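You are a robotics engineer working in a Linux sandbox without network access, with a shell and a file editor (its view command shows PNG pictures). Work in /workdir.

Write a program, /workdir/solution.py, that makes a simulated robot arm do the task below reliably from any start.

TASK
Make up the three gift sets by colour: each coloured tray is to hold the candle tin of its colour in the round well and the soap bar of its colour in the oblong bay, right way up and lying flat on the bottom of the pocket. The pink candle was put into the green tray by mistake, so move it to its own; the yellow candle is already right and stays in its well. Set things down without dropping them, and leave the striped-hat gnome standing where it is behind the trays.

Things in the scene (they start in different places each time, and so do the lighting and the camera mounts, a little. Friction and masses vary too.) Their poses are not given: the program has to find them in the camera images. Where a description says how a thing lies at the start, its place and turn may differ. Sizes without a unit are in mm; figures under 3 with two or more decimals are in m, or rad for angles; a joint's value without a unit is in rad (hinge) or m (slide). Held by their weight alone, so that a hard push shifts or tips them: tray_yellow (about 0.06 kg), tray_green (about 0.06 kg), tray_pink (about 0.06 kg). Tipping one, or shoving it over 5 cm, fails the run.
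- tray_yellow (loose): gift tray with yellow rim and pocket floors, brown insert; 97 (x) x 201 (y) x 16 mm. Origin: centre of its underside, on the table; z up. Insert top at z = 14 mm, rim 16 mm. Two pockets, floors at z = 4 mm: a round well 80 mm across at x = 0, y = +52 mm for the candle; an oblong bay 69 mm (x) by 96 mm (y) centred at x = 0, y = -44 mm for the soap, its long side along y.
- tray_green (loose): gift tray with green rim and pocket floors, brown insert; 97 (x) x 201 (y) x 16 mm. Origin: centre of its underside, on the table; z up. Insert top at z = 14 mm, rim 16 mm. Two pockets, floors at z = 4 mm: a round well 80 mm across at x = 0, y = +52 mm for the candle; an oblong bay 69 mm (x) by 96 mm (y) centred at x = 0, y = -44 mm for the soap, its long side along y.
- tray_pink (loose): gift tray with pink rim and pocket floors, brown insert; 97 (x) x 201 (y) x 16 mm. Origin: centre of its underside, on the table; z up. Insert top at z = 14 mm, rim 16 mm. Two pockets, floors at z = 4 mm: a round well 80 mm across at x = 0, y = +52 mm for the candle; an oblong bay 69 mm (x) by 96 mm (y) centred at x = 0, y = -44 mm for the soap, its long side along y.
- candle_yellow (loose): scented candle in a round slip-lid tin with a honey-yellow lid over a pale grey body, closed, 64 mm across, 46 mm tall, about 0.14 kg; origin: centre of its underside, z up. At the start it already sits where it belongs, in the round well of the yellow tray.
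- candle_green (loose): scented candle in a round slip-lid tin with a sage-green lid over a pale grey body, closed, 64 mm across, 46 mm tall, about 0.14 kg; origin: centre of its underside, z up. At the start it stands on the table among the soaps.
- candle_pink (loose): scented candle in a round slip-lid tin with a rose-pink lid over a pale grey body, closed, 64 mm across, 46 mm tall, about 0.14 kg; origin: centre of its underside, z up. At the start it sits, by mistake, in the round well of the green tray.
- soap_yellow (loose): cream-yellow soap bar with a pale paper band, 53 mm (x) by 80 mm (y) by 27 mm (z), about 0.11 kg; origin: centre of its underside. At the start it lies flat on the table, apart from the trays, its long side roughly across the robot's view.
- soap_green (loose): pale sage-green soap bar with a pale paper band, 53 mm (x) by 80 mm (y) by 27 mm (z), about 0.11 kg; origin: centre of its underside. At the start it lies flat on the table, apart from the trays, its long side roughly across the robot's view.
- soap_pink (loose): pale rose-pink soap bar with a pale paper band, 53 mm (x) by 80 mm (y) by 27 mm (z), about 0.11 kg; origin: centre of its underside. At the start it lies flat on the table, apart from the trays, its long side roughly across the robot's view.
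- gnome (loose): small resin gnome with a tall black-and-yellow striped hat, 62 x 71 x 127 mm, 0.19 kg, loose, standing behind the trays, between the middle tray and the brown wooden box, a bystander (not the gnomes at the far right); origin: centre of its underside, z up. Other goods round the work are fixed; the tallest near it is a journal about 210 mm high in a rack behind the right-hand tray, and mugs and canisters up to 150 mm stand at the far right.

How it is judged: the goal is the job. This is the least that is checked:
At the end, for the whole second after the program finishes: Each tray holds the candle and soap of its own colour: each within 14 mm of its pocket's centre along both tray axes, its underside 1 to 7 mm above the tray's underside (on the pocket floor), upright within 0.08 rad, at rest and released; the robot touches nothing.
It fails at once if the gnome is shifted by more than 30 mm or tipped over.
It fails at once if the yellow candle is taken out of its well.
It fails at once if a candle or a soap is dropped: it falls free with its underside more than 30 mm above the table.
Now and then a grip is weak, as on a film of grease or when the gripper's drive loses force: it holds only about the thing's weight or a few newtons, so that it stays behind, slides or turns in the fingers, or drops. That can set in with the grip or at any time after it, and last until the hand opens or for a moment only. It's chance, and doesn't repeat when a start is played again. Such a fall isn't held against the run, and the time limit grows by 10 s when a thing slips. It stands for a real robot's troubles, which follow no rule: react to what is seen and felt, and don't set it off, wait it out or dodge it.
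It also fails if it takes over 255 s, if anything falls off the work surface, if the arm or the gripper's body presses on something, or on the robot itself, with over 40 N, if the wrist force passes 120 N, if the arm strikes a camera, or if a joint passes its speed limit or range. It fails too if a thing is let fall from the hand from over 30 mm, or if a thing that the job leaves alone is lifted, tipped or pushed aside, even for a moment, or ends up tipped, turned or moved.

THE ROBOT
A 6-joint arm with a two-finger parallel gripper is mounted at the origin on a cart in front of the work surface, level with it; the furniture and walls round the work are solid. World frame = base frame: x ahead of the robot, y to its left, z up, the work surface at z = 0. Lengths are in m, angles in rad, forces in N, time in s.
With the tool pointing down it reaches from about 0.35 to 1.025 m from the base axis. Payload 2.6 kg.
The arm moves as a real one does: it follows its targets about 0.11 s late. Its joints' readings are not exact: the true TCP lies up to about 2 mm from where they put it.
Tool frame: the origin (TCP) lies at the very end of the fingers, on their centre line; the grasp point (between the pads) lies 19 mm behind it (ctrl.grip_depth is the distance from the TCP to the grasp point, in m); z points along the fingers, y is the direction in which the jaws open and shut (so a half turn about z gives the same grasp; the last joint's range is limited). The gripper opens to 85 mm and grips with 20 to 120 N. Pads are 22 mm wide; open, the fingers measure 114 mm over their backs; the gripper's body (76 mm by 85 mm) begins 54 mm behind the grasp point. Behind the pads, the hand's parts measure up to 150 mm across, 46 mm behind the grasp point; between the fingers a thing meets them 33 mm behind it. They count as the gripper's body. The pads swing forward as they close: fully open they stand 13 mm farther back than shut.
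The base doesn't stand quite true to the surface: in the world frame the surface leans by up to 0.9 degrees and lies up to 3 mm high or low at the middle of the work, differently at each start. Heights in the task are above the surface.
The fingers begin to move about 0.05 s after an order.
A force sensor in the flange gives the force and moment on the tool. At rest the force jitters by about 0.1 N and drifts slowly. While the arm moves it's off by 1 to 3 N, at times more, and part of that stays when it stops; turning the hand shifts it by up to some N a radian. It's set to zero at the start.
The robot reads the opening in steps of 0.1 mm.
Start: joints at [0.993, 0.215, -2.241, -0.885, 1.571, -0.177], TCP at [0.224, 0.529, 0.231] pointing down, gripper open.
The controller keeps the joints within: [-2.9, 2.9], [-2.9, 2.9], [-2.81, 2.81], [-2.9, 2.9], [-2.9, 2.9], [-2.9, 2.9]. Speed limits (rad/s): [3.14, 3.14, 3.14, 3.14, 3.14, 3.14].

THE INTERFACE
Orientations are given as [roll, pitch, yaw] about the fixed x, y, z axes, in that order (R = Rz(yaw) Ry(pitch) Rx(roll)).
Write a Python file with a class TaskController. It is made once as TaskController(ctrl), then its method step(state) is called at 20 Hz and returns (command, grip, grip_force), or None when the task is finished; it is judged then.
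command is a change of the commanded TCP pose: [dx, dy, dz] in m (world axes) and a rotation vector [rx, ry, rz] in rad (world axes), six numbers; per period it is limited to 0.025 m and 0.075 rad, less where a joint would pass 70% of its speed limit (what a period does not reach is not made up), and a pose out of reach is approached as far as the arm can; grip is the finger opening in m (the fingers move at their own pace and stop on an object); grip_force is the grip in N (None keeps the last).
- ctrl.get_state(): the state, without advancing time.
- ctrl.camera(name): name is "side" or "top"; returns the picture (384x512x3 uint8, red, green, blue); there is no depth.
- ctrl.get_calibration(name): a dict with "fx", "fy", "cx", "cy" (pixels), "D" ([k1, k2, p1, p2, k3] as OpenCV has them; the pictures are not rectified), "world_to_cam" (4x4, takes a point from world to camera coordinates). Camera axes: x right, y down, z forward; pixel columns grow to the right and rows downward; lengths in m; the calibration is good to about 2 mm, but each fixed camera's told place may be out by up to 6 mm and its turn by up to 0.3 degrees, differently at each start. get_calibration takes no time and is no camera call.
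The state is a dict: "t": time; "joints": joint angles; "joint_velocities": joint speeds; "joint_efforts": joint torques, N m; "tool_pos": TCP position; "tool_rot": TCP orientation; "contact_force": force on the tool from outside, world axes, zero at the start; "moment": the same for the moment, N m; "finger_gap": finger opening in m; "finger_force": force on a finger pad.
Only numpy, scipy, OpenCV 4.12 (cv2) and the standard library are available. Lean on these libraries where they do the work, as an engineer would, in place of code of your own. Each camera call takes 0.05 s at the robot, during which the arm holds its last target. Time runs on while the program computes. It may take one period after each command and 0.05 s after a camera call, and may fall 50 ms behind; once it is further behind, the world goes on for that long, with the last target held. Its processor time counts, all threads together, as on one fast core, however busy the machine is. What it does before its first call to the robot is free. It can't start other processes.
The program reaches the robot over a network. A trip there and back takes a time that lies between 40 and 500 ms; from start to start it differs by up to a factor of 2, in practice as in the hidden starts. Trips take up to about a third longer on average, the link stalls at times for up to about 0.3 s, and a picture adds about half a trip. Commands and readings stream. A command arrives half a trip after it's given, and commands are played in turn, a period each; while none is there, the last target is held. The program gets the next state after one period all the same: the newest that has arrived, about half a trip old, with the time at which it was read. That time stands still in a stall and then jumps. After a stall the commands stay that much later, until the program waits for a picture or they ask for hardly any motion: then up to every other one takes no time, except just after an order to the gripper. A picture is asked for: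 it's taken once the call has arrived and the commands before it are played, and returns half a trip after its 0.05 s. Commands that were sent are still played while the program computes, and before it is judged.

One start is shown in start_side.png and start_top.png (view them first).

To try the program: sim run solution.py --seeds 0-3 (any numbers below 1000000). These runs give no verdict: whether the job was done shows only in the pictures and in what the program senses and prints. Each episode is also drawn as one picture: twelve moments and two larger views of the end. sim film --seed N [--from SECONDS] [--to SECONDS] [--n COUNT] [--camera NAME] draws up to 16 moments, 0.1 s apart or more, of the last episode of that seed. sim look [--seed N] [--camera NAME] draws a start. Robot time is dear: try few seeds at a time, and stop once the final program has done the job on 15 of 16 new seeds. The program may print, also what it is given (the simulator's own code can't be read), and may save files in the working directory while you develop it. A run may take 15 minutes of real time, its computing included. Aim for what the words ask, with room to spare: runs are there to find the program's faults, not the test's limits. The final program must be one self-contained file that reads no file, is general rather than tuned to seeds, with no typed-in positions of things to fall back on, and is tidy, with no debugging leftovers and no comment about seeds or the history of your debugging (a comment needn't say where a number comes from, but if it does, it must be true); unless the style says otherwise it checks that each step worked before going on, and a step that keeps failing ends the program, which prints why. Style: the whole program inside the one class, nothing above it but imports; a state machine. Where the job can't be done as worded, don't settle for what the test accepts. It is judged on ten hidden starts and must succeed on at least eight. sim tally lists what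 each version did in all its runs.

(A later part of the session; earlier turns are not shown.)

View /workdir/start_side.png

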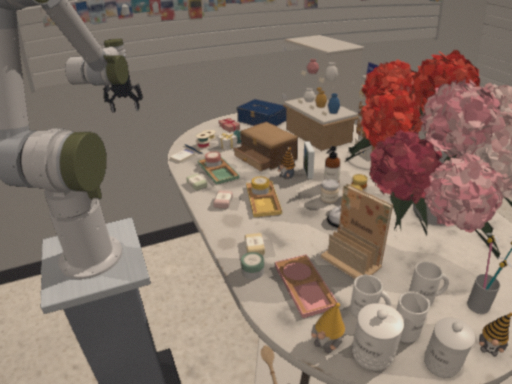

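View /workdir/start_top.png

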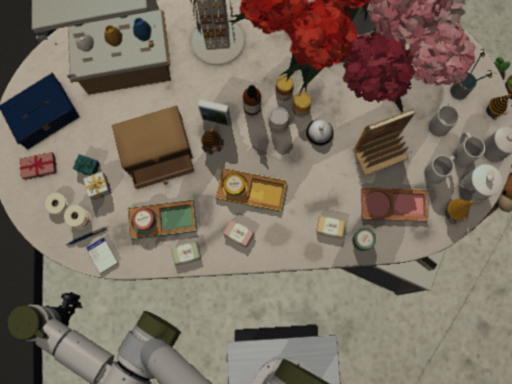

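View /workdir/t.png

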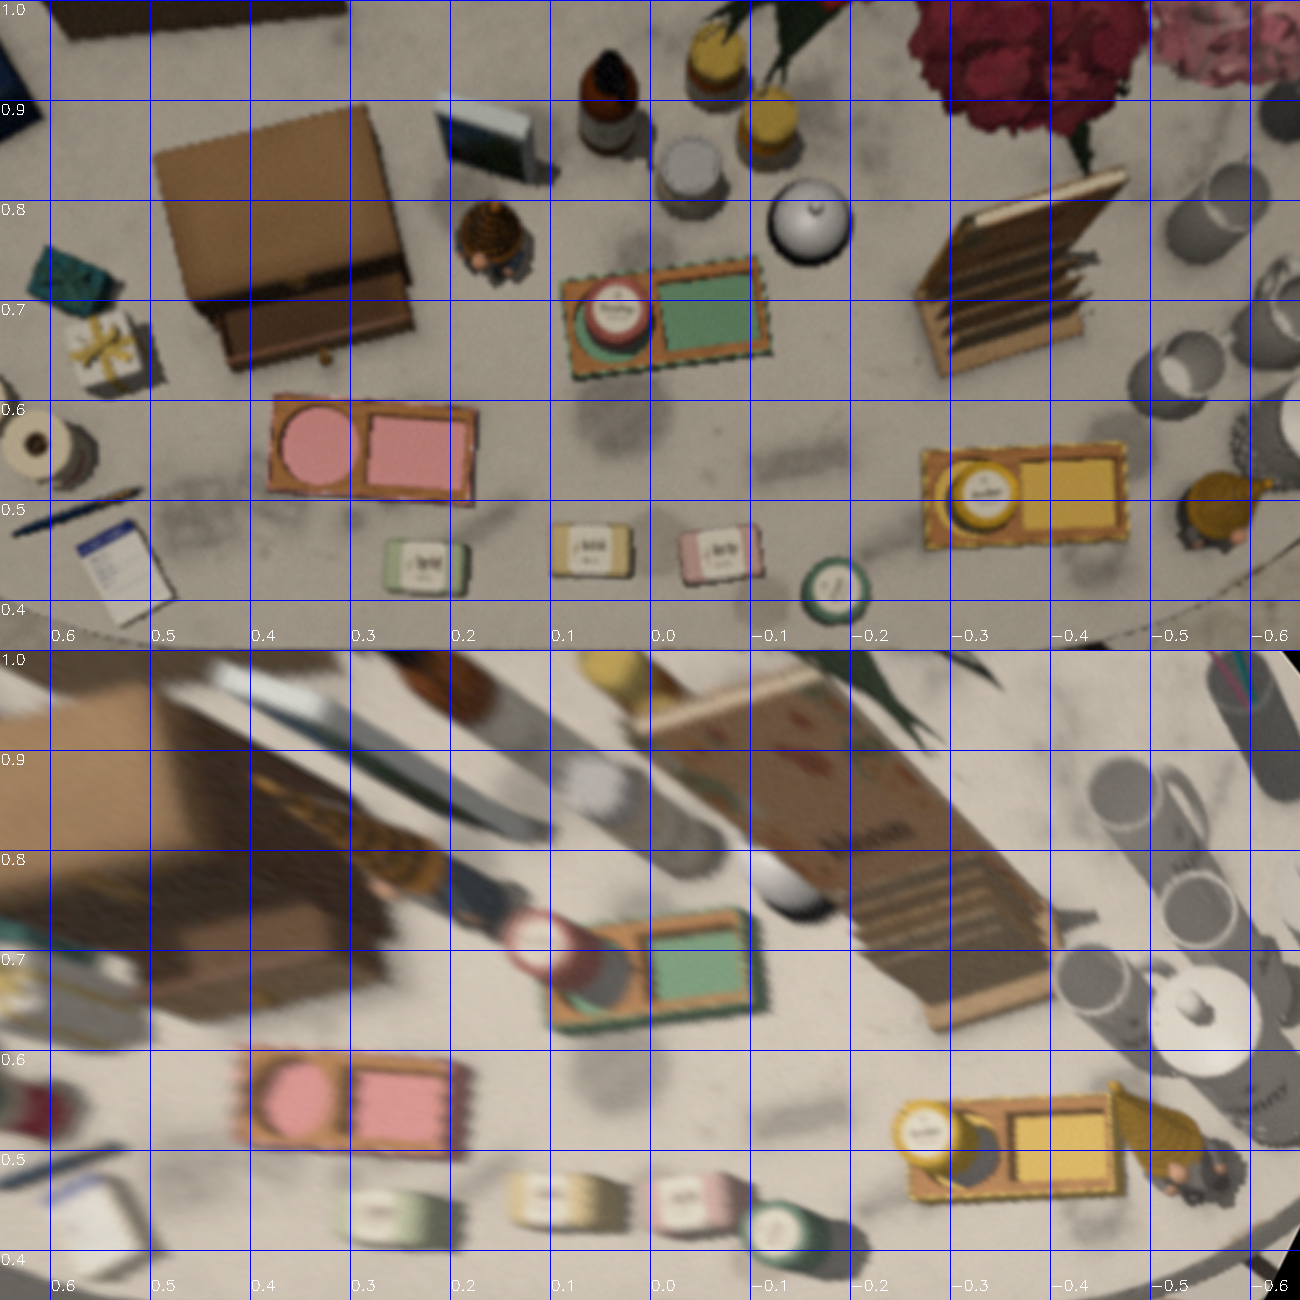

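```bash
cd /workdir; cat > probe2.py <<'E'
import numpy as np, cv2, pickle
from scipy.spatial.transform import Rotation as R
class TaskController:
    def __init__(s, ctrl):
        s.c=ctrl; s.g=None; s.log=[]; s.grip=.085; s.f=40; s.pics={}; s.tag=''
    def step(s, st):
        s.st=st
        if s.g is None:
            s.p=st['tool_pos'].copy(); s.R=R.from_euler('xyz',st['tool_rot']); s.g=s.run()
        try: c=next(s.g)
        except StopIteration:
            pickle.dump((s.log,s.pics),open('p2.pk','wb')); return None
        s.p=s.p+c[:3]; s.R=R.from_rotvec(c[3:])*s.R
        s.log.append((s.tag,st,s.p.copy(),s.grip))
        return c,s.grip,s.f
    def wait(s,n):
        for i in range(n): yield np.zeros(6)
    def move(s,p,yaw,v=.3):
        d=np.r_[np.array(p)-s.p,(R.from_euler('xyz',[np.pi,0,yaw])*s.R.inv()).as_rotvec()]
        n=int(max(np.linalg.norm(d[:3])/v,np.linalg.norm(d[3:])/.8,.4)*20*1.5)
        u=np.linspace(0,1,n+1);u=u*u*(3-2*u)
        for k in np.diff(u): yield d*k
    def pic(s,k):
        s.pics[k]={n:s.c.camera(n) for n in('top','side')}
    def run(s):
        Y=np.pi/2
        s.tag='move';yield from s.move([.45,.3,.2],Y)
        s.grip=0
        yield from s.move([.55,-.13,.1],Y); yield from s.move([.55,-.13,.014],Y,.1)
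        s.tag='w0';yield from s.wait(30); s.pic('closed')
        s.tag='touch';f0=s.st['contact_force'][2]
        while s.st['contact_force'][2]-f0<2 and s.p[2]>-.012: yield np.array([0,0,-.00012,0,0,0])
        s.tag='hold';yield from s.wait(20)
        s.tag='up';yield from s.move([.55,-.13,.1],Y,.1)
        s.grip=.085
        yield from s.move([.44,-.068,.1],Y+.12); yield from s.move([.44,-.068,.012],Y+.12,.08)
        s.tag='w1';yield from s.wait(20)
        s.grip=0;s.tag='close';yield from s.wait(40)
        s.tag='lift';yield from s.move([.44,-.068,.06],Y+.12,.08)
        s.tag='w2';yield from s.wait(20); s.pic('held')
        s.tag='carry';yield from s.move([.55,-.13,.06],Y,.2);yield from s.move([.55,-.13,.022],Y,.08)
        s.tag='w3';yield from s.wait(20)
        s.tag='place';f0=s.st['contact_force'][2]
        while s.st['contact_force'][2]-f0<2 and s.p[2]>.004: yield np.array([0,0,-.00015,0,0,0])
        s.tag='hold2';yield from s.wait(20)
        s.tag='open';s.grip=.07;yield from s.wait(25)
        s.tag='away';yield from s.move([.55,-.13,.15],Y,.2); yield from s.move([.3,.45,.22],Y);yield from s.wait(15); s.pic('end')
E
sim run probe2.py --seeds 0-0; cat > pl.py <<'E'
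import pickle,numpy as np,cv2
np.set_printoptions(precision=2,suppress=True,linewidth=200)
log,pics=pickle.load(open('p2.pk','rb'))
for i,(tag,st,p,g) in enumerate(log):
    nxt=[l[0] for l in log[i:i+14]]
    if i%6==0 or (tag in('touch','place') and nxt[-1]!=tag) or (tag in('hold','hold2','close','open') and i%2==0):
        print(i,tag,'%.2f'%st['t'],p*1e3,(st['tool_pos']-p)*1e3,st['contact_force'],st['moment'],'%.1f %.1f'%(st['finger_gap']*1e3,st['finger_force']))
cv2.imwrite('t.png',cv2.resize(np.vstack([np.hstack([pics[k][n][...,::-1] for n in('top','side')]) for k in ('closed','held')]),None,fx=1.8,fy=1.8,interpolation=cv2.INTER_CUBIC))
E
python3 pl.py
```

View /workdir/t.png

```text
seed 0: ran (42.03 s)
  peaks (forces smoothed over 0.04 s; joint_speed as a share of its limit): {'wrist_N': 21.66, 'joint_speed': 0.3}
seed 0 drawn, picture: /workdir/pics/film_2_0.png
1 run
0 move 0.00 [222.7  525.36 227.48] [-0.65  0.65  0.08] [0. 0. 0.] [-0. -0.  0.] 85.3 0.0
6 move 0.13 [250.   498.29 224.18] [-27.95  27.71   3.38] [-0.13 -0.27  0.15] [-0.01 -0.    0.  ] 85.3 0.0
12 move 0.41 [304.35 444.41 217.61] [-77.8   80.11  11.73] [-1.4   0.71  0.55] [0.06 0.04 0.  ] 85.1 0.0
18 move 0.73 [367.71 381.59 209.95] [-103.69  107.37   16.01] [-1.87  0.6  -0.53] [ 0.04  0.05 -0.  ] 85.1 0.0
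24 move 1.03 [422.05 327.71 203.38] [-99.36 103.41  15.8 ] [-2.    1.38  0.85] [0.02 0.08 0.  ] 85.1 0.0
30 move 1.32 [449.35 300.65 200.08] [-64.79  70.6   15.89] [-3.82  0.54  0.18] [-0.    0.11  0.01] 85.1 0.0
36 move 1.60 [453.43 285.25 196.57] [-25.88  38.2   10.81] [-3.77  1.07 -0.71] [-0.02  0.13  0.  ] 85.1 0.0
42 move 1.93 [465.   235.48 185.  ] [-14.46  67.23  19.73] [-3.36  0.67 -0.37] [0.01 0.13 0.01] 78.4 0.0
48 move 2.20 [482.03 162.26 167.97] [-23.71 123.41  33.5 ] [-5.34  1.09  0.1 ] [ 0.06  0.17 -0.  ] 38.2 0.0
54 move 2.52 [501.67  77.83 148.33] [-30.44 148.77  38.44] [-5.1   0.44  0.37] [0.02 0.15 0.01] 0.0 0.0
60 move 2.80 [521.06  -5.57 128.94] [-33.53 162.91  41.87] [-3.45  0.29 -0.97] [-0.    0.15  0.01] 0.0 0.0
66 move 3.10 [537.38 -75.73 112.62] [-30.35 148.1   38.24] [-3.05  1.35  0.79] [-0.01  0.11  0.01] 0.0 0.0
72 move 3.42 [ 547.77 -120.41  102.23] [-23.63 104.35  25.63] [-4.68 -0.08  0.3 ] [-0.03  0.14  0.01] 0.0 0.0
78 move 3.73 [ 550.   -130.     98.44] [-11.01  49.25  13.97] [-5.02 -0.07 -0.25] [-0.03  0.13  0.01] 0.0 0.0
84 move 4.03 [ 550.   -130.     79.22] [ 0.64  8.76 25.6 ] [-4.62  0.58  0.3 ] [-0.02  0.14  0.  ] 0.0 0.0
90 move 4.33 [ 550.  -130.    49.3] [ 2.14  3.99 50.94] [-4.73  0.31 -0.34] [-0.    0.16  0.01] 0.0 0.0
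96 move 4.63 [ 550.   -130.     22.94] [ 2.6   3.74 54.55] [-4.14  0.4   0.31] [-0.01  0.15  0.01] 0.0 0.0
102 w0 4.93 [ 550. -130.   14.] [ 1.78  4.11 32.44] [-3.72  1.07  0.13] [0.   0.14 0.  ] 0.0 0.0
108 w0 5.23 [ 550. -130.   14.] [1.95 3.67 8.78] [-3.99 -0.34  0.43] [-0.01  0.15  0.01] 0.0 0.0
114 w0 5.50 [ 550. -130.   14.] [2.43 3.44 3.89] [-4.4   0.06  0.02] [-0.01  0.14  0.01] 0.0 0.0
120 w0 5.83 [ 550. -130.   14.] [2.49 3.42 3.93] [-4.03  0.19  0.02] [-0.01  0.14  0.01] 0.0 0.0
126 w0 6.13 [ 550. -130.   14.] [2.47 3.42 3.91] [-4.14  0.12  0.06] [-0.01  0.14  0.01] 0.0 0.0
132 touch 6.43 [ 550.   -130.     13.88] [2.47 3.43 4.02] [-4.03  0.11  0.09] [-0.02  0.14  0.01] 0.0 0.0
138 touch 7.84 [ 550.   -130.     13.16] [2.46 3.42 4.74] [-3.86  0.24  0.07] [-0.01  0.14  0.  ] 0.0 0.0
144 touch 8.13 [ 550.   -130.     12.44] [2.46 3.42 5.45] [-3.75  0.2  -0.3 ] [-0.    0.14  0.01] 0.0 0.0
150 touch 8.45 [ 550.   -130.     11.72] [2.04 3.62 4.93] [-4.35  0.22  0.76] [-0.01  0.16  0.02] 0.0 0.0
156 touch 8.75 [ 550. -130.   11.] [2.23 3.52 5.  ] [-4.16  0.12  0.25] [-0.01  0.14  0.01] 0.0 0.0
162 touch 9.05 [ 550.   -130.     10.28] [2.31 3.5  5.04] [-4.52 -0.26  0.24] [-0.02  0.15  0.01] 0.0 0.0
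168 touch 9.32 [ 550.   -130.      9.56] [2.31 3.49 5.1 ] [-4.39  0.09  0.63] [-0.01  0.15  0.01] 0.0 0.0
174 touch 9.64 [ 550.   -130.      8.84] [2.25 3.35 5.06] [-3.92 -0.4   0.35] [-0.02  0.15  0.01] 0.0 0.0
180 touch 9.93 [ 550.   -130.      8.12] [2.26 3.35 5.14] [-3.89 -0.46  0.53] [-0.03  0.16  0.02] 0.0 0.0
186 touch 10.23 [ 550.  -130.     7.4] [2.26 3.35 5.13] [-4.26 -0.38  0.65] [-0.03  0.15  0.02] 0.0 0.0
192 touch 10.55 [ 550.   -130.      6.68] [2.27 3.35 5.09] [-4.03 -0.02  0.63] [-0.02  0.15  0.02] 0.0 0.0
198 touch 10.84 [ 550.   -130.      5.96] [2.26 3.35 5.11] [-4.08 -0.07  0.81] [-0.01  0.15  0.01] 0.0 0.0
204 touch 11.10 [ 550.   -130.      5.24] [2.27 3.35 5.21] [-4.18 -0.36  0.55] [-0.01  0.15  0.02] 0.0 0.0
210 touch 11.45 [ 550.   -130.      4.52] [2.26 3.35 5.09] [-4.66  0.04  0.14] [-0.02  0.15  0.02] 0.0 0.0
216 touch 11.75 [ 550.  -130.     3.8] [2.26 3.35 5.09] [-4.26 -0.24  0.32] [-0.01  0.15  0.01] 0.0 0.0
222 touch 12.05 [ 550.   -130.      3.08] [2.26 3.36 5.09] [-4.23  0.02 -0.07] [-0.02  0.13  0.01] 0.0 0.0
228 touch 12.35 [ 550.   -130.      2.36] [2.27 3.35 5.09] [-4.01  0.29  0.13] [-0.    0.15  0.01] 0.0 0.0
234 touch 12.65 [ 550.   -130.      1.64] [2.26 3.35 5.09] [-3.89  0.39  0.39] [-0.    0.13  0.01] 0.0 0.0
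240 touch 12.95 [ 550.   -130.      0.92] [2.26 3.34 5.09] [-4.04  0.2   0.27] [-0.01  0.13  0.  ] 0.0 0.0
246 touch 13.22 [ 550.  -130.     0.2] [2.26 3.36 5.14] [-3.97 -0.1   0.49] [-0.01  0.14  0.01] 0.0 0.0
252 touch 13.52 [ 550.   -130.     -0.52] [2.25 3.35 5.16] [-4.37  0.46  0.68] [-0.    0.15  0.01] 0.0 0.0
258 touch 13.85 [ 550.   -130.     -1.24] [2.26 3.34 5.09] [-4.15  0.12  0.45] [-0.01  0.15  0.01] 0.0 0.0
259 touch 13.90 [ 550.   -130.     -1.36] [2.25 3.35 5.07] [-4.38  0.18  0.62] [-0.    0.15  0.01] 0.0 0.0
260 touch 13.95 [ 550.   -130.     -1.48] [2.26 3.35 5.09] [-4.68  0.33  0.53] [-0.    0.15  0.01] 0.0 0.0
261 touch 14.00 [ 550.  -130.    -1.6] [2.25 3.36 5.08] [-4.21  0.41  0.58] [0.   0.15 0.  ] 0.0 0.0
262 touch 14.06 [ 550.   -130.     -1.72] [2.26 3.35 5.06] [-4.44  0.51  0.53] [0.   0.15 0.01] 0.0 0.0
263 touch 14.11 [ 550.   -130.     -1.84] [2.26 3.36 5.07] [-4.45  0.44  0.65] [-0.    0.15  0.  ] 0.0 0.0
264 touch 14.15 [ 550.   -130.     -1.96] [2.26 3.35 5.09] [-4.49  0.66  0.51] [0.   0.16 0.  ] 0.0 0.0
265 touch 14.20 [ 550.   -130.     -2.08] [2.26 3.35 5.09] [-4.23  0.4   0.45] [-0.01  0.15  0.01] 0.0 0.0
266 touch 14.23 [ 550.  -130.    -2.2] [2.26 3.35 5.13] [-4.52  0.22  0.73] [-0.    0.16  0.01] 0.0 0.0
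267 touch 14.28 [ 550.   -130.     -2.32] [2.25 3.35 5.12] [-4.57  0.35  0.48] [-0.01  0.16  0.01] 0.0 0.0
268 touch 14.35 [ 550.   -130.     -2.44] [2.26 3.35 5.09] [-4.42  0.18  0.6 ] [-0.01  0.15  0.01] 0.0 0.0
269 touch 14.37 [ 550.   -130.     -2.56] [2.26 3.35 5.17] [-4.64  0.35  0.59] [-0.    0.16  0.01] 0.0 0.0
270 touch 14.42 [ 550.   -130.     -2.68] [2.26 3.35 5.16] [-4.33  0.48  0.8 ] [-0.01  0.15  0.01] 0.0 0.1
272 hold 14.55 [ 550.   -130.     -2.68] [2.3  3.34 5.14] [-7.48  1.18  5.6 ] [0.22 0.77 0.01] -0.0 2.5
274 hold 14.65 [ 550.   -130.     -2.68] [2.32 3.33 5.1 ] [-9.54  1.8   9.  ] [0.39 1.23 0.02] -0.0 4.3
276 hold 14.72 [ 550.   -130.     -2.68] [2.35 3.33 5.1 ] [-10.94   2.31  11.26] [0.49 1.51 0.02] -0.0 5.4
278 hold 14.85 [ 550.   -130.     -2.68] [2.37 3.33 5.08] [-13.03   2.92  14.99] [0.67 1.98 0.02] -0.0 7.2
280 hold 14.94 [ 550.   -130.     -2.68] [2.39 3.32 5.06] [-14.71   3.44  17.56] [0.79 2.31 0.02] -0.0 8.6
282 hold 15.04 [ 550.   -130.     -2.68] [2.4  3.32 5.06] [-15.54   4.01  18.49] [0.85 2.48 0.03] -0.0 9.1
284 hold 15.14 [ 550.   -130.     -2.68] [2.41 3.32 5.07] [-15.47   4.15  18.48] [0.85 2.48 0.03] -0.0 9.1
286 hold 15.22 [ 550.   -130.     -2.68] [2.41 3.32 5.06] [-15.52   4.07  18.95] [0.85 2.48 0.02] -0.0 9.1
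288 hold 15.32 [ 550.   -130.     -2.68] [2.41 3.33 5.06] [-15.37   4.01  18.61] [0.85 2.48 0.03] -0.0 9.1
290 hold 15.44 [ 550.   -130.     -2.68] [2.4  3.32 5.06] [-15.61   4.    18.68] [0.85 2.47 0.02] -0.0 9.1
294 up 15.65 [ 550.   -130.      2.31] [2.41 3.32 0.07] [-15.28   3.76  18.62] [0.84 2.48 0.02] -0.0 9.1
300 up 15.93 [ 550.   -130.     23.94] [  2.4    3.32 -21.56] [-15.16   4.07  18.84] [0.85 2.48 0.02] -0.0 9.1
306 up 16.25 [ 550.   -130.     53.79] [  3.38   2.88 -47.06] [-3.97 -0.36 -0.34] [-0.01  0.14  0.01] 0.0 0.0
312 up 16.53 [ 550.   -130.     81.99] [  3.01   2.97 -50.44] [-4.41  0.36 -0.13] [-0.02  0.13  0.01] 0.0 0.0
318 up 16.85 [ 550.   -130.     98.69] [  2.25   3.31 -36.99] [-4.14  0.18  0.04] [-0.    0.15  0.01] 0.0 0.0
324 up 17.15 [ 521.48 -113.93  100.  ] [ 30.93 -12.79 -10.76] [-4.68  0.27  0.14] [-0.02  0.14  0.01] 0.0 0.0
330 up 17.45 [448.15 -72.59 100.  ] [103.45 -53.75   2.97] [-4.59 -0.63 -0.3 ] [-0.04  0.15  0.02] 0.0 0.0
336 up 17.74 [440.   -68.    96.43] [ 75.08 -38.78   6.14] [-5.19 -0.64  0.25] [-0.03  0.13  0.01] 40.7 0.0
342 up 18.03 [440.   -68.    80.66] [ 7.48 -0.23 21.68] [-6.65  0.56  0.51] [0.04 0.27 0.02] 82.1 0.0
348 up 18.36 [440. -68.  58.] [ 4.23  2.37 42.76] [-5.47 -0.64  0.96] [-0.04  0.2   0.02] 84.9 0.0
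354 up 18.60 [440.   -68.    34.81] [ 2.84  3.12 50.52] [-5.96  0.07  0.29] [-0.03  0.18  0.02] 84.9 0.0
360 up 18.95 [440.   -68.    17.45] [ 0.11  4.22 40.28] [-4.85 -0.11 -0.17] [-0.03  0.16  0.01] 84.9 0.0
366 w1 19.25 [440. -68.  12.] [-0.42  4.43 22.63] [-5.81  0.11  0.5 ] [-0.01  0.17  0.01] 84.9 0.0
372 w1 19.53 [440. -68.  12.] [1.23 3.77 7.78] [-5.06  0.07  0.4 ] [-0.    0.16  0.  ] 84.9 0.0
378 w1 19.85 [440. -68.  12.] [2.22 3.45 3.86] [-5.44 -0.08  0.67] [-0.02  0.19  0.01] 84.9 0.0
384 w1 20.12 [440. -68.  12.] [2.33 3.56 3.86] [-5.49  0.17  0.81] [-0.01  0.18  0.  ] 84.9 0.0
386 close 20.22 [440. -68.  12.] [2.34 3.56 3.86] [-5.41  0.13  0.89] [-0.01  0.19  0.01] 84.9 0.0
388 close 20.36 [440. -68.  12.] [2.35 3.56 3.87] [-5.39  0.36  0.76] [-0.01  0.19  0.01] 84.9 0.0
390 close 20.43 [440. -68.  12.] [2.35 3.57 3.85] [-5.33 -0.13  0.37] [-0.01  0.19  0.01] 84.9 0.0
392 close 20.55 [440. -68.  12.] [2.35 3.56 3.86] [-5.38  0.05  0.57] [-0.01  0.18  0.01] 84.9 0.0
394 close 20.64 [440. -68.  12.] [2.36 3.57 3.86] [-5.14 -0.24  0.73] [-0.01  0.18  0.01] 84.9 0.0
396 close 20.75 [440. -68.  12.] [2.36 3.56 3.86] [-5.2   0.04  0.78] [-0.01  0.19  0.01] 73.9 0.0
398 close 20.82 [440. -68.  12.] [2.37 3.56 3.87] [-5.37 -0.17  0.83] [-0.01  0.19  0.01] 63.4 0.0
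400 close 20.95 [440. -68.  12.] [2.81 3.4  4.26] [-5.02 -0.15 -0.75] [-0.04  0.15  0.01] 51.3 45.2
402 close 21.05 [440. -68.  12.] [2.69 3.41 4.22] [-5.91  0.13  5.14] [-0.    0.39  0.02] 51.4 45.9
404 close 21.14 [440. -68.  12.] [2.69 3.41 4.22] [-5.8   0.13  3.82] [-0.01  0.33  0.01] 51.4 45.7
406 close 21.26 [440. -68.  12.] [2.69 3.41 4.23] [-5.51 -0.05  2.6 ] [-0.01  0.29  0.01] 51.4 45.6
408 close 21.35 [440. -68.  12.] [2.69 3.41 4.22] [-5.62 -0.03  2.88] [0.   0.3  0.01] 51.4 45.6
410 close 21.43 [440. -68.  12.] [2.69 3.4  4.23] [-5.42  0.32  2.95] [0.01 0.29 0.01] 51.4 45.6
412 close 21.52 [440. -68.  12.] [2.69 3.41 4.23] [-5.48  0.43  2.98] [0.01 0.3  0.01] 51.4 45.6
414 close 21.64 [440. -68.  12.] [2.69 3.4  4.23] [-5.65  0.24  2.86] [0.   0.29 0.01] 51.4 45.6
416 close 21.75 [440. -68.  12.] [2.69 3.41 4.22] [-5.66  0.58  2.81] [0.01 0.3  0.01] 51.4 45.6
418 close 21.85 [440. -68.  12.] [2.69 3.41 4.23] [-5.45  0.16  3.05] [0.01 0.29 0.01] 51.4 45.6
420 close 21.93 [440. -68.  12.] [2.68 3.41 4.22] [-5.68  0.25  2.93] [0.   0.3  0.01] 51.4 45.6
422 close 22.03 [440. -68.  12.] [2.69 3.41 4.23] [-5.41  0.25  3.16] [0.01 0.3  0.01] 51.4 45.6
424 close 22.15 [440. -68.  12.] [2.69 3.41 4.23] [-5.86  0.37  2.89] [0.   0.29 0.01] 51.4 45.6
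426 lift 22.15 [440.   -68.    12.43] [2.69 3.41 3.8 ] [-5.86  0.37  2.89] [0.   0.29 0.01] 51.4 45.6
432 lift 22.50 [440.   -68.    28.13] [  2.68   3.4  -11.91] [-5.44  0.29  2.9 ] [0.01 0.3  0.02] 51.4 45.6
438 lift 22.82 [440.   -68.    50.95] [  2.65   3.42 -34.72] [-4.23  0.45  1.96] [-0.04  0.01  0.01] 51.4 45.5
444 w2 23.16 [440. -68.  60.] [  3.25   3.19 -22.11] [-6.    0.46 -1.87] [-0.01  0.18  0.01] 51.3 45.2
450 w2 23.45 [440. -68.  60.] [ 3.02  3.25 -1.89] [-6.01  0.   -1.58] [-0.01  0.21  0.  ] 51.3 45.2
456 w2 23.73 [440. -68.  60.] [2.43 3.52 3.79] [-5.53 -0.92 -1.78] [-0.04  0.18  0.02] 51.3 45.2
462 w2 24.05 [440. -68.  60.] [2.34 3.57 3.75] [-5.16 -0.52 -2.03] [-0.03  0.17  0.01] 51.3 45.2
468 carry 25.62 [460.75 -79.69  60.  ] [-18.73  15.39   3.66] [-5.04 -0.53 -1.87] [-0.03  0.17  0.02] 51.3 45.2
474 carry 25.91 [ 513.03 -109.16   60.  ] [-72.19  45.31   2.45] [-5.89 -0.01 -1.09] [0.   0.23 0.01] 51.3 45.2
480 carry 26.22 [ 549.02 -129.45   60.  ] [-73.17  46.54   2.18] [-5.95  0.63 -2.62] [-0.01  0.18  0.01] 51.3 45.2
486 carry 26.52 [ 550.   -130.     48.92] [-28.92  21.47  13.57] [-4.89  0.93 -1.71] [-0.02  0.16  0.01] 51.3 45.2
492 carry 26.81 [ 550.   -130.     26.49] [ 1.08  4.62 38.97] [-3.96 -0.53 -1.05] [-0.04  0.1   0.02] 51.3 45.2
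498 w3 26.92 [ 550. -130.   22.] [ 0.62  4.73 39.14] [-4.16  0.4  -1.1 ] [-0.01  0.14  0.01] 51.3 45.2
504 w3 27.42 [ 550. -130.   22.] [ 2.97  3.19 13.86] [-3.57  0.4   0.94] [-0.    0.09  0.01] 51.3 45.2
510 w3 27.72 [ 550. -130.   22.] [1.98 3.51 3.33] [-4.36  0.48 -1.49] [0.   0.14 0.02] 51.3 45.2
516 place 28.01 [ 550.   -130.     21.85] [2.23 3.5  3.65] [-4.84 -0.12 -1.35] [0.   0.17 0.01] 51.3 45.2
522 place 28.30 [ 550.   -130.     20.95] [2.26 3.48 4.58] [-4.73  0.47 -1.26] [-0.    0.17  0.01] 51.3 45.2
528 place 28.42 [ 550.   -130.     20.05] [2.28 3.49 5.51] [-4.88  0.48 -0.88] [0.   0.16 0.01] 51.3 45.2
534 place 28.92 [ 550.   -130.     19.15] [2.36 3.45 6.21] [-4.49  0.25 -1.32] [ 0.    0.15 -0.  ] 51.3 45.2
540 place 29.20 [ 550.   -130.     18.25] [2.4  3.42 6.12] [-4.22 -0.08 -0.89] [-0.01  0.14  0.01] 51.3 45.2
546 place 29.47 [ 550.   -130.     17.35] [2.33 3.48 6.14] [-4.15  0.35 -0.91] [-0.    0.14  0.01] 51.3 45.2
552 place 29.79 [ 550.   -130.     16.45] [2.32 3.48 6.06] [-4.39  0.63 -1.47] [0.   0.14 0.01] 51.3 45.2
558 place 30.10 [ 550.   -130.     15.55] [2.31 3.48 6.04] [-4.14  0.18 -0.84] [-0.    0.14  0.  ] 51.3 45.2
564 place 30.41 [ 550.   -130.     14.65] [2.31 3.47 6.01] [-3.8   0.27 -1.07] [0.01 0.14 0.01] 51.3 45.2
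570 place 30.72 [ 550.   -130.     13.75] [2.3  3.47 5.98] [-4.12  0.57 -0.79] [0.01 0.14 0.  ] 51.3 45.2
576 place 30.99 [ 550.   -130.     12.85] [2.32 3.47 6.06] [-3.94  0.13 -0.34] [-0.    0.14  0.01] 51.3 45.2
582 place 31.28 [ 550.   -130.     11.95] [2.31 3.47 6.09] [-3.68  0.32 -0.72] [-0.01  0.13  0.01] 51.3 45.2
587 place 31.57 [ 550.  -130.    11.2] [2.31 3.48 5.99] [-3.89  0.03 -0.43] [-0.01  0.14  0.01] 51.3 45.2
588 place 31.61 [ 550.   -130.     11.05] [2.31 3.48 6.01] [-3.86  0.38 -0.58] [-0.01  0.14  0.01] 51.3 45.2
589 place 31.64 [ 550.  -130.    10.9] [2.31 3.48 6.06] [-4.16  0.14 -0.75] [-0.    0.14  0.01] 51.3 45.2
590 place 31.72 [ 550.   -130.     10.75] [2.31 3.47 5.99] [-3.85  0.34 -0.71] [-0.    0.14  0.01] 51.3 45.2
591 place 31.75 [ 550.  -130.    10.6] [2.31 3.47 6.03] [-4.12  0.41 -0.66] [-0.    0.14  0.01] 51.3 45.2
592 place 31.79 [ 550.   -130.     10.45] [2.31 3.48 6.06] [-4.05  0.24 -0.66] [-0.01  0.14  0.01] 51.3 45.2
593 place 31.82 [ 550.  -130.    10.3] [2.3  3.48 6.13] [-3.72  0.16 -0.39] [-0.    0.14  0.01] 51.3 45.2
594 place 31.82 [ 550.   -130.     10.15] [2.3  3.48 6.28] [-3.72  0.16 -0.39] [-0.    0.14  0.01] 51.3 45.2
595 place 31.82 [ 550. -130.   10.] [2.3  3.48 6.43] [-3.72  0.16 -0.39] [-0.    0.14  0.01] 51.3 45.2
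596 place 32.02 [ 550.   -130.      9.85] [2.25 3.34 5.99] [-3.77  0.18 -0.4 ] [0.   0.13 0.01] 51.3 45.2
597 place 32.07 [ 550.  -130.     9.7] [2.25 3.34 5.98] [-3.75  0.26 -0.68] [-0.01  0.14  0.01] 51.3 45.2
598 place 32.10 [ 550.   -130.      9.55] [2.25 3.35 6.04] [-3.77  0.19 -0.8 ] [-0.01  0.14  0.01] 51.3 45.2
599 place 32.15 [ 550.  -130.     9.4] [2.34 3.29 6.16] [-3.92  0.15  0.63] [0.02 0.2  0.01] 51.3 45.3
600 hold2 32.20 [ 550.  -130.     9.4] [2.48 3.23 6.16] [-4.33  0.32  1.88] [0.05 0.31 0.01] 51.3 45.4
602 hold2 32.29 [ 550.  -130.     9.4] [2.69 3.14 6.16] [-4.79  0.56  3.94] [0.09 0.45 0.  ] 51.4 45.7
604 hold2 32.42 [ 550.  -130.     9.4] [2.97 3.   6.14] [-5.74  1.08  7.7 ] [0.17 0.69 0.  ] 51.4 46.1
606 hold2 32.51 [ 550.  -130.     9.4] [3.21 2.89 6.15] [-6.03  1.24  9.23] [0.2  0.81 0.  ] 51.4 46.3
608 hold2 32.62 [ 550.  -130.     9.4] [3.46 2.78 6.14] [-6.42  0.67 11.28] [0.22 0.94 0.  ] 51.4 46.5
610 hold2 32.70 [ 550.  -130.     9.4] [3.67 2.68 6.15] [-6.62  1.06 12.95] [0.25 1.04 0.  ] 51.4 46.6
612 hold2 32.80 [ 550.  -130.     9.4] [3.91 2.58 6.15] [-7.25  1.17 14.63] [ 0.28  1.16 -0.  ] 51.4 46.8
614 hold2 32.88 [ 550.  -130.     9.4] [4.09 2.49 6.15] [-7.72  1.23 16.05] [ 0.31  1.26 -0.  ] 51.4 47.0
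616 hold2 32.99 [ 550.  -130.     9.4] [4.17 2.46 6.15] [-7.85  1.23 16.3 ] [ 0.31  1.28 -0.01] 51.4 47.0
618 hold2 33.10 [ 550.  -130.     9.4] [4.17 2.46 6.16] [-8.03  1.38 16.68] [ 0.31  1.28 -0.01] 51.4 47.0
620 open 33.22 [ 550.  -130.     9.4] [4.16 2.45 6.15] [-7.9   1.44 16.72] [ 0.32  1.28 -0.01] 51.4 47.0
622 open 33.30 [ 550.  -130.     9.4] [4.16 2.46 6.15] [-8.    1.31 16.25] [ 0.31  1.28 -0.01] 51.4 47.0
624 open 33.37 [ 550.  -130.     9.4] [4.17 2.45 6.16] [-8.01  1.17 16.47] [ 0.32  1.27 -0.01] 51.4 47.0
626 open 33.51 [ 550.  -130.     9.4] [4.17 2.46 6.16] [-8.02  1.5  16.66] [ 0.31  1.28 -0.  ] 51.4 47.0
628 open 33.62 [ 550.  -130.     9.4] [4.16 2.45 6.15] [-8.01  1.27 16.29] [ 0.31  1.28 -0.  ] 51.4 47.0
630 open 33.68 [ 550.  -130.     9.4] [3.23 2.92 4.77] [-3.66 -0.02  1.53] [-0.02  0.13  0.01] 57.3 0.0
632 open 33.82 [ 550.  -130.     9.4] [3.04 2.98 4.47] [-3.72  0.12  1.  ] [-0.01  0.15  0.01] 69.9 0.0
634 open 33.92 [ 550.  -130.     9.4] [3.   2.98 4.39] [-4.36 -0.4   1.21] [-0.02  0.16  0.01] 70.1 0.0
636 open 34.01 [ 550.  -130.     9.4] [2.8  3.1  4.15] [-4.28 -0.21  0.09] [-0.01  0.17  0.02] 70.1 0.0
638 open 34.09 [ 550.  -130.     9.4] [3.09 2.96 4.44] [-3.84  0.08  0.58] [-0.02  0.13  0.01] 70.1 0.0
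640 open 34.22 [ 550.  -130.     9.4] [2.95 3.01 4.31] [-4.45  0.06  0.13] [-0.01  0.15  0.01] 70.1 0.0
642 open 34.28 [ 550.  -130.     9.4] [2.98 3.03 4.32] [-4.24  0.23  0.54] [-0.01  0.14  0.01] 70.1 0.0
644 open 34.42 [ 550.  -130.     9.4] [2.76 3.12 4.09] [-4.19 -0.22  0.34] [-0.01  0.13  0.01] 70.1 0.0
648 away 34.62 [ 550.   -130.     22.76] [ 2.55  3.21 -9.5 ] [-3.93  0.13  0.31] [-0.01  0.14  0.01] 70.1 0.0
654 away 34.92 [ 550.   -130.     74.68] [  2.44   3.25 -61.54] [-3.8   0.11  0.58] [-0.02  0.13  0.01] 70.1 0.0
660 away 35.20 [ 550.   -130.    129.88] [  2.96   3.   -97.84] [-4.48  0.6  -0.48] [-0.01  0.13  0.01] 70.1 0.0
666 away 35.48 [ 549.81 -129.57  150.05] [  3.58   2.41 -65.18] [-4.63 -0.65  0.1 ] [-0.03  0.13  0.01] 70.1 0.0
672 away 35.81 [ 541.43 -110.11  152.4 ] [  9.05 -15.77 -12.54] [-3.9   1.07  0.12] [-0.01  0.16  0.01] 70.1 0.0
678 away 36.11 [522.46 -66.1  157.71] [ 28.53 -59.06  -4.44] [-4.18 -0.24 -0.26] [-0.04  0.14  0.  ] 70.1 0.0
684 away 36.38 [495.5   -3.56 165.26] [ 45.96 -99.07  -9.45] [-4.7  -0.21 -0.42] [-0.02  0.15  0.02] 70.1 0.0
690 away 36.71 [463.14  71.51 174.32] [  57.59 -124.78  -11.61] [-4.3  -0.66 -0.31] [-0.04  0.14  0.01] 70.1 0.0
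696 away 37.00 [427.98 153.1  184.17] [  65.74 -143.48  -13.56] [-3.04 -0.41  0.36] [-0.03  0.14  0.01] 70.1 0.0
702 away 37.27 [392.59 235.18 194.07] [  74.07 -158.43  -13.12] [-3.29 -0.48  0.98] [-0.03  0.13  0.01] 70.1 0.0
708 away 37.60 [359.59 311.75 203.32] [  67.61 -143.9   -11.33] [-4.22 -0.22 -1.14] [-0.03  0.13  0.01] 70.1 0.0
714 away 37.92 [331.55 376.8  211.17] [  54.76 -123.8   -11.33] [-4.23 -0.29  0.85] [-0.    0.14  0.01] 70.1 0.0
720 away 38.22 [311.07 424.32 216.9 ] [ 43.47 -96.23  -4.74] [-4.05 -0.49  1.08] [-0.01  0.14  0.02] 70.1 0.0
726 away 38.51 [300.74 448.28 219.79] [ 27.13 -59.7   -0.37] [-4.4  -0.55  0.54] [-0.01  0.16  0.01] 70.1 0.0
732 away 38.80 [300. 450. 220.] [  9.78 -18.24   3.68] [-3.4   0.32  0.1 ] [-0.01  0.14  0.01] 70.1 0.0
738 away 39.12 [300. 450. 220.] [2.29 2.59 3.79] [-4.61  1.23  0.15] [0.05 0.17 0.  ] 70.1 0.0
```

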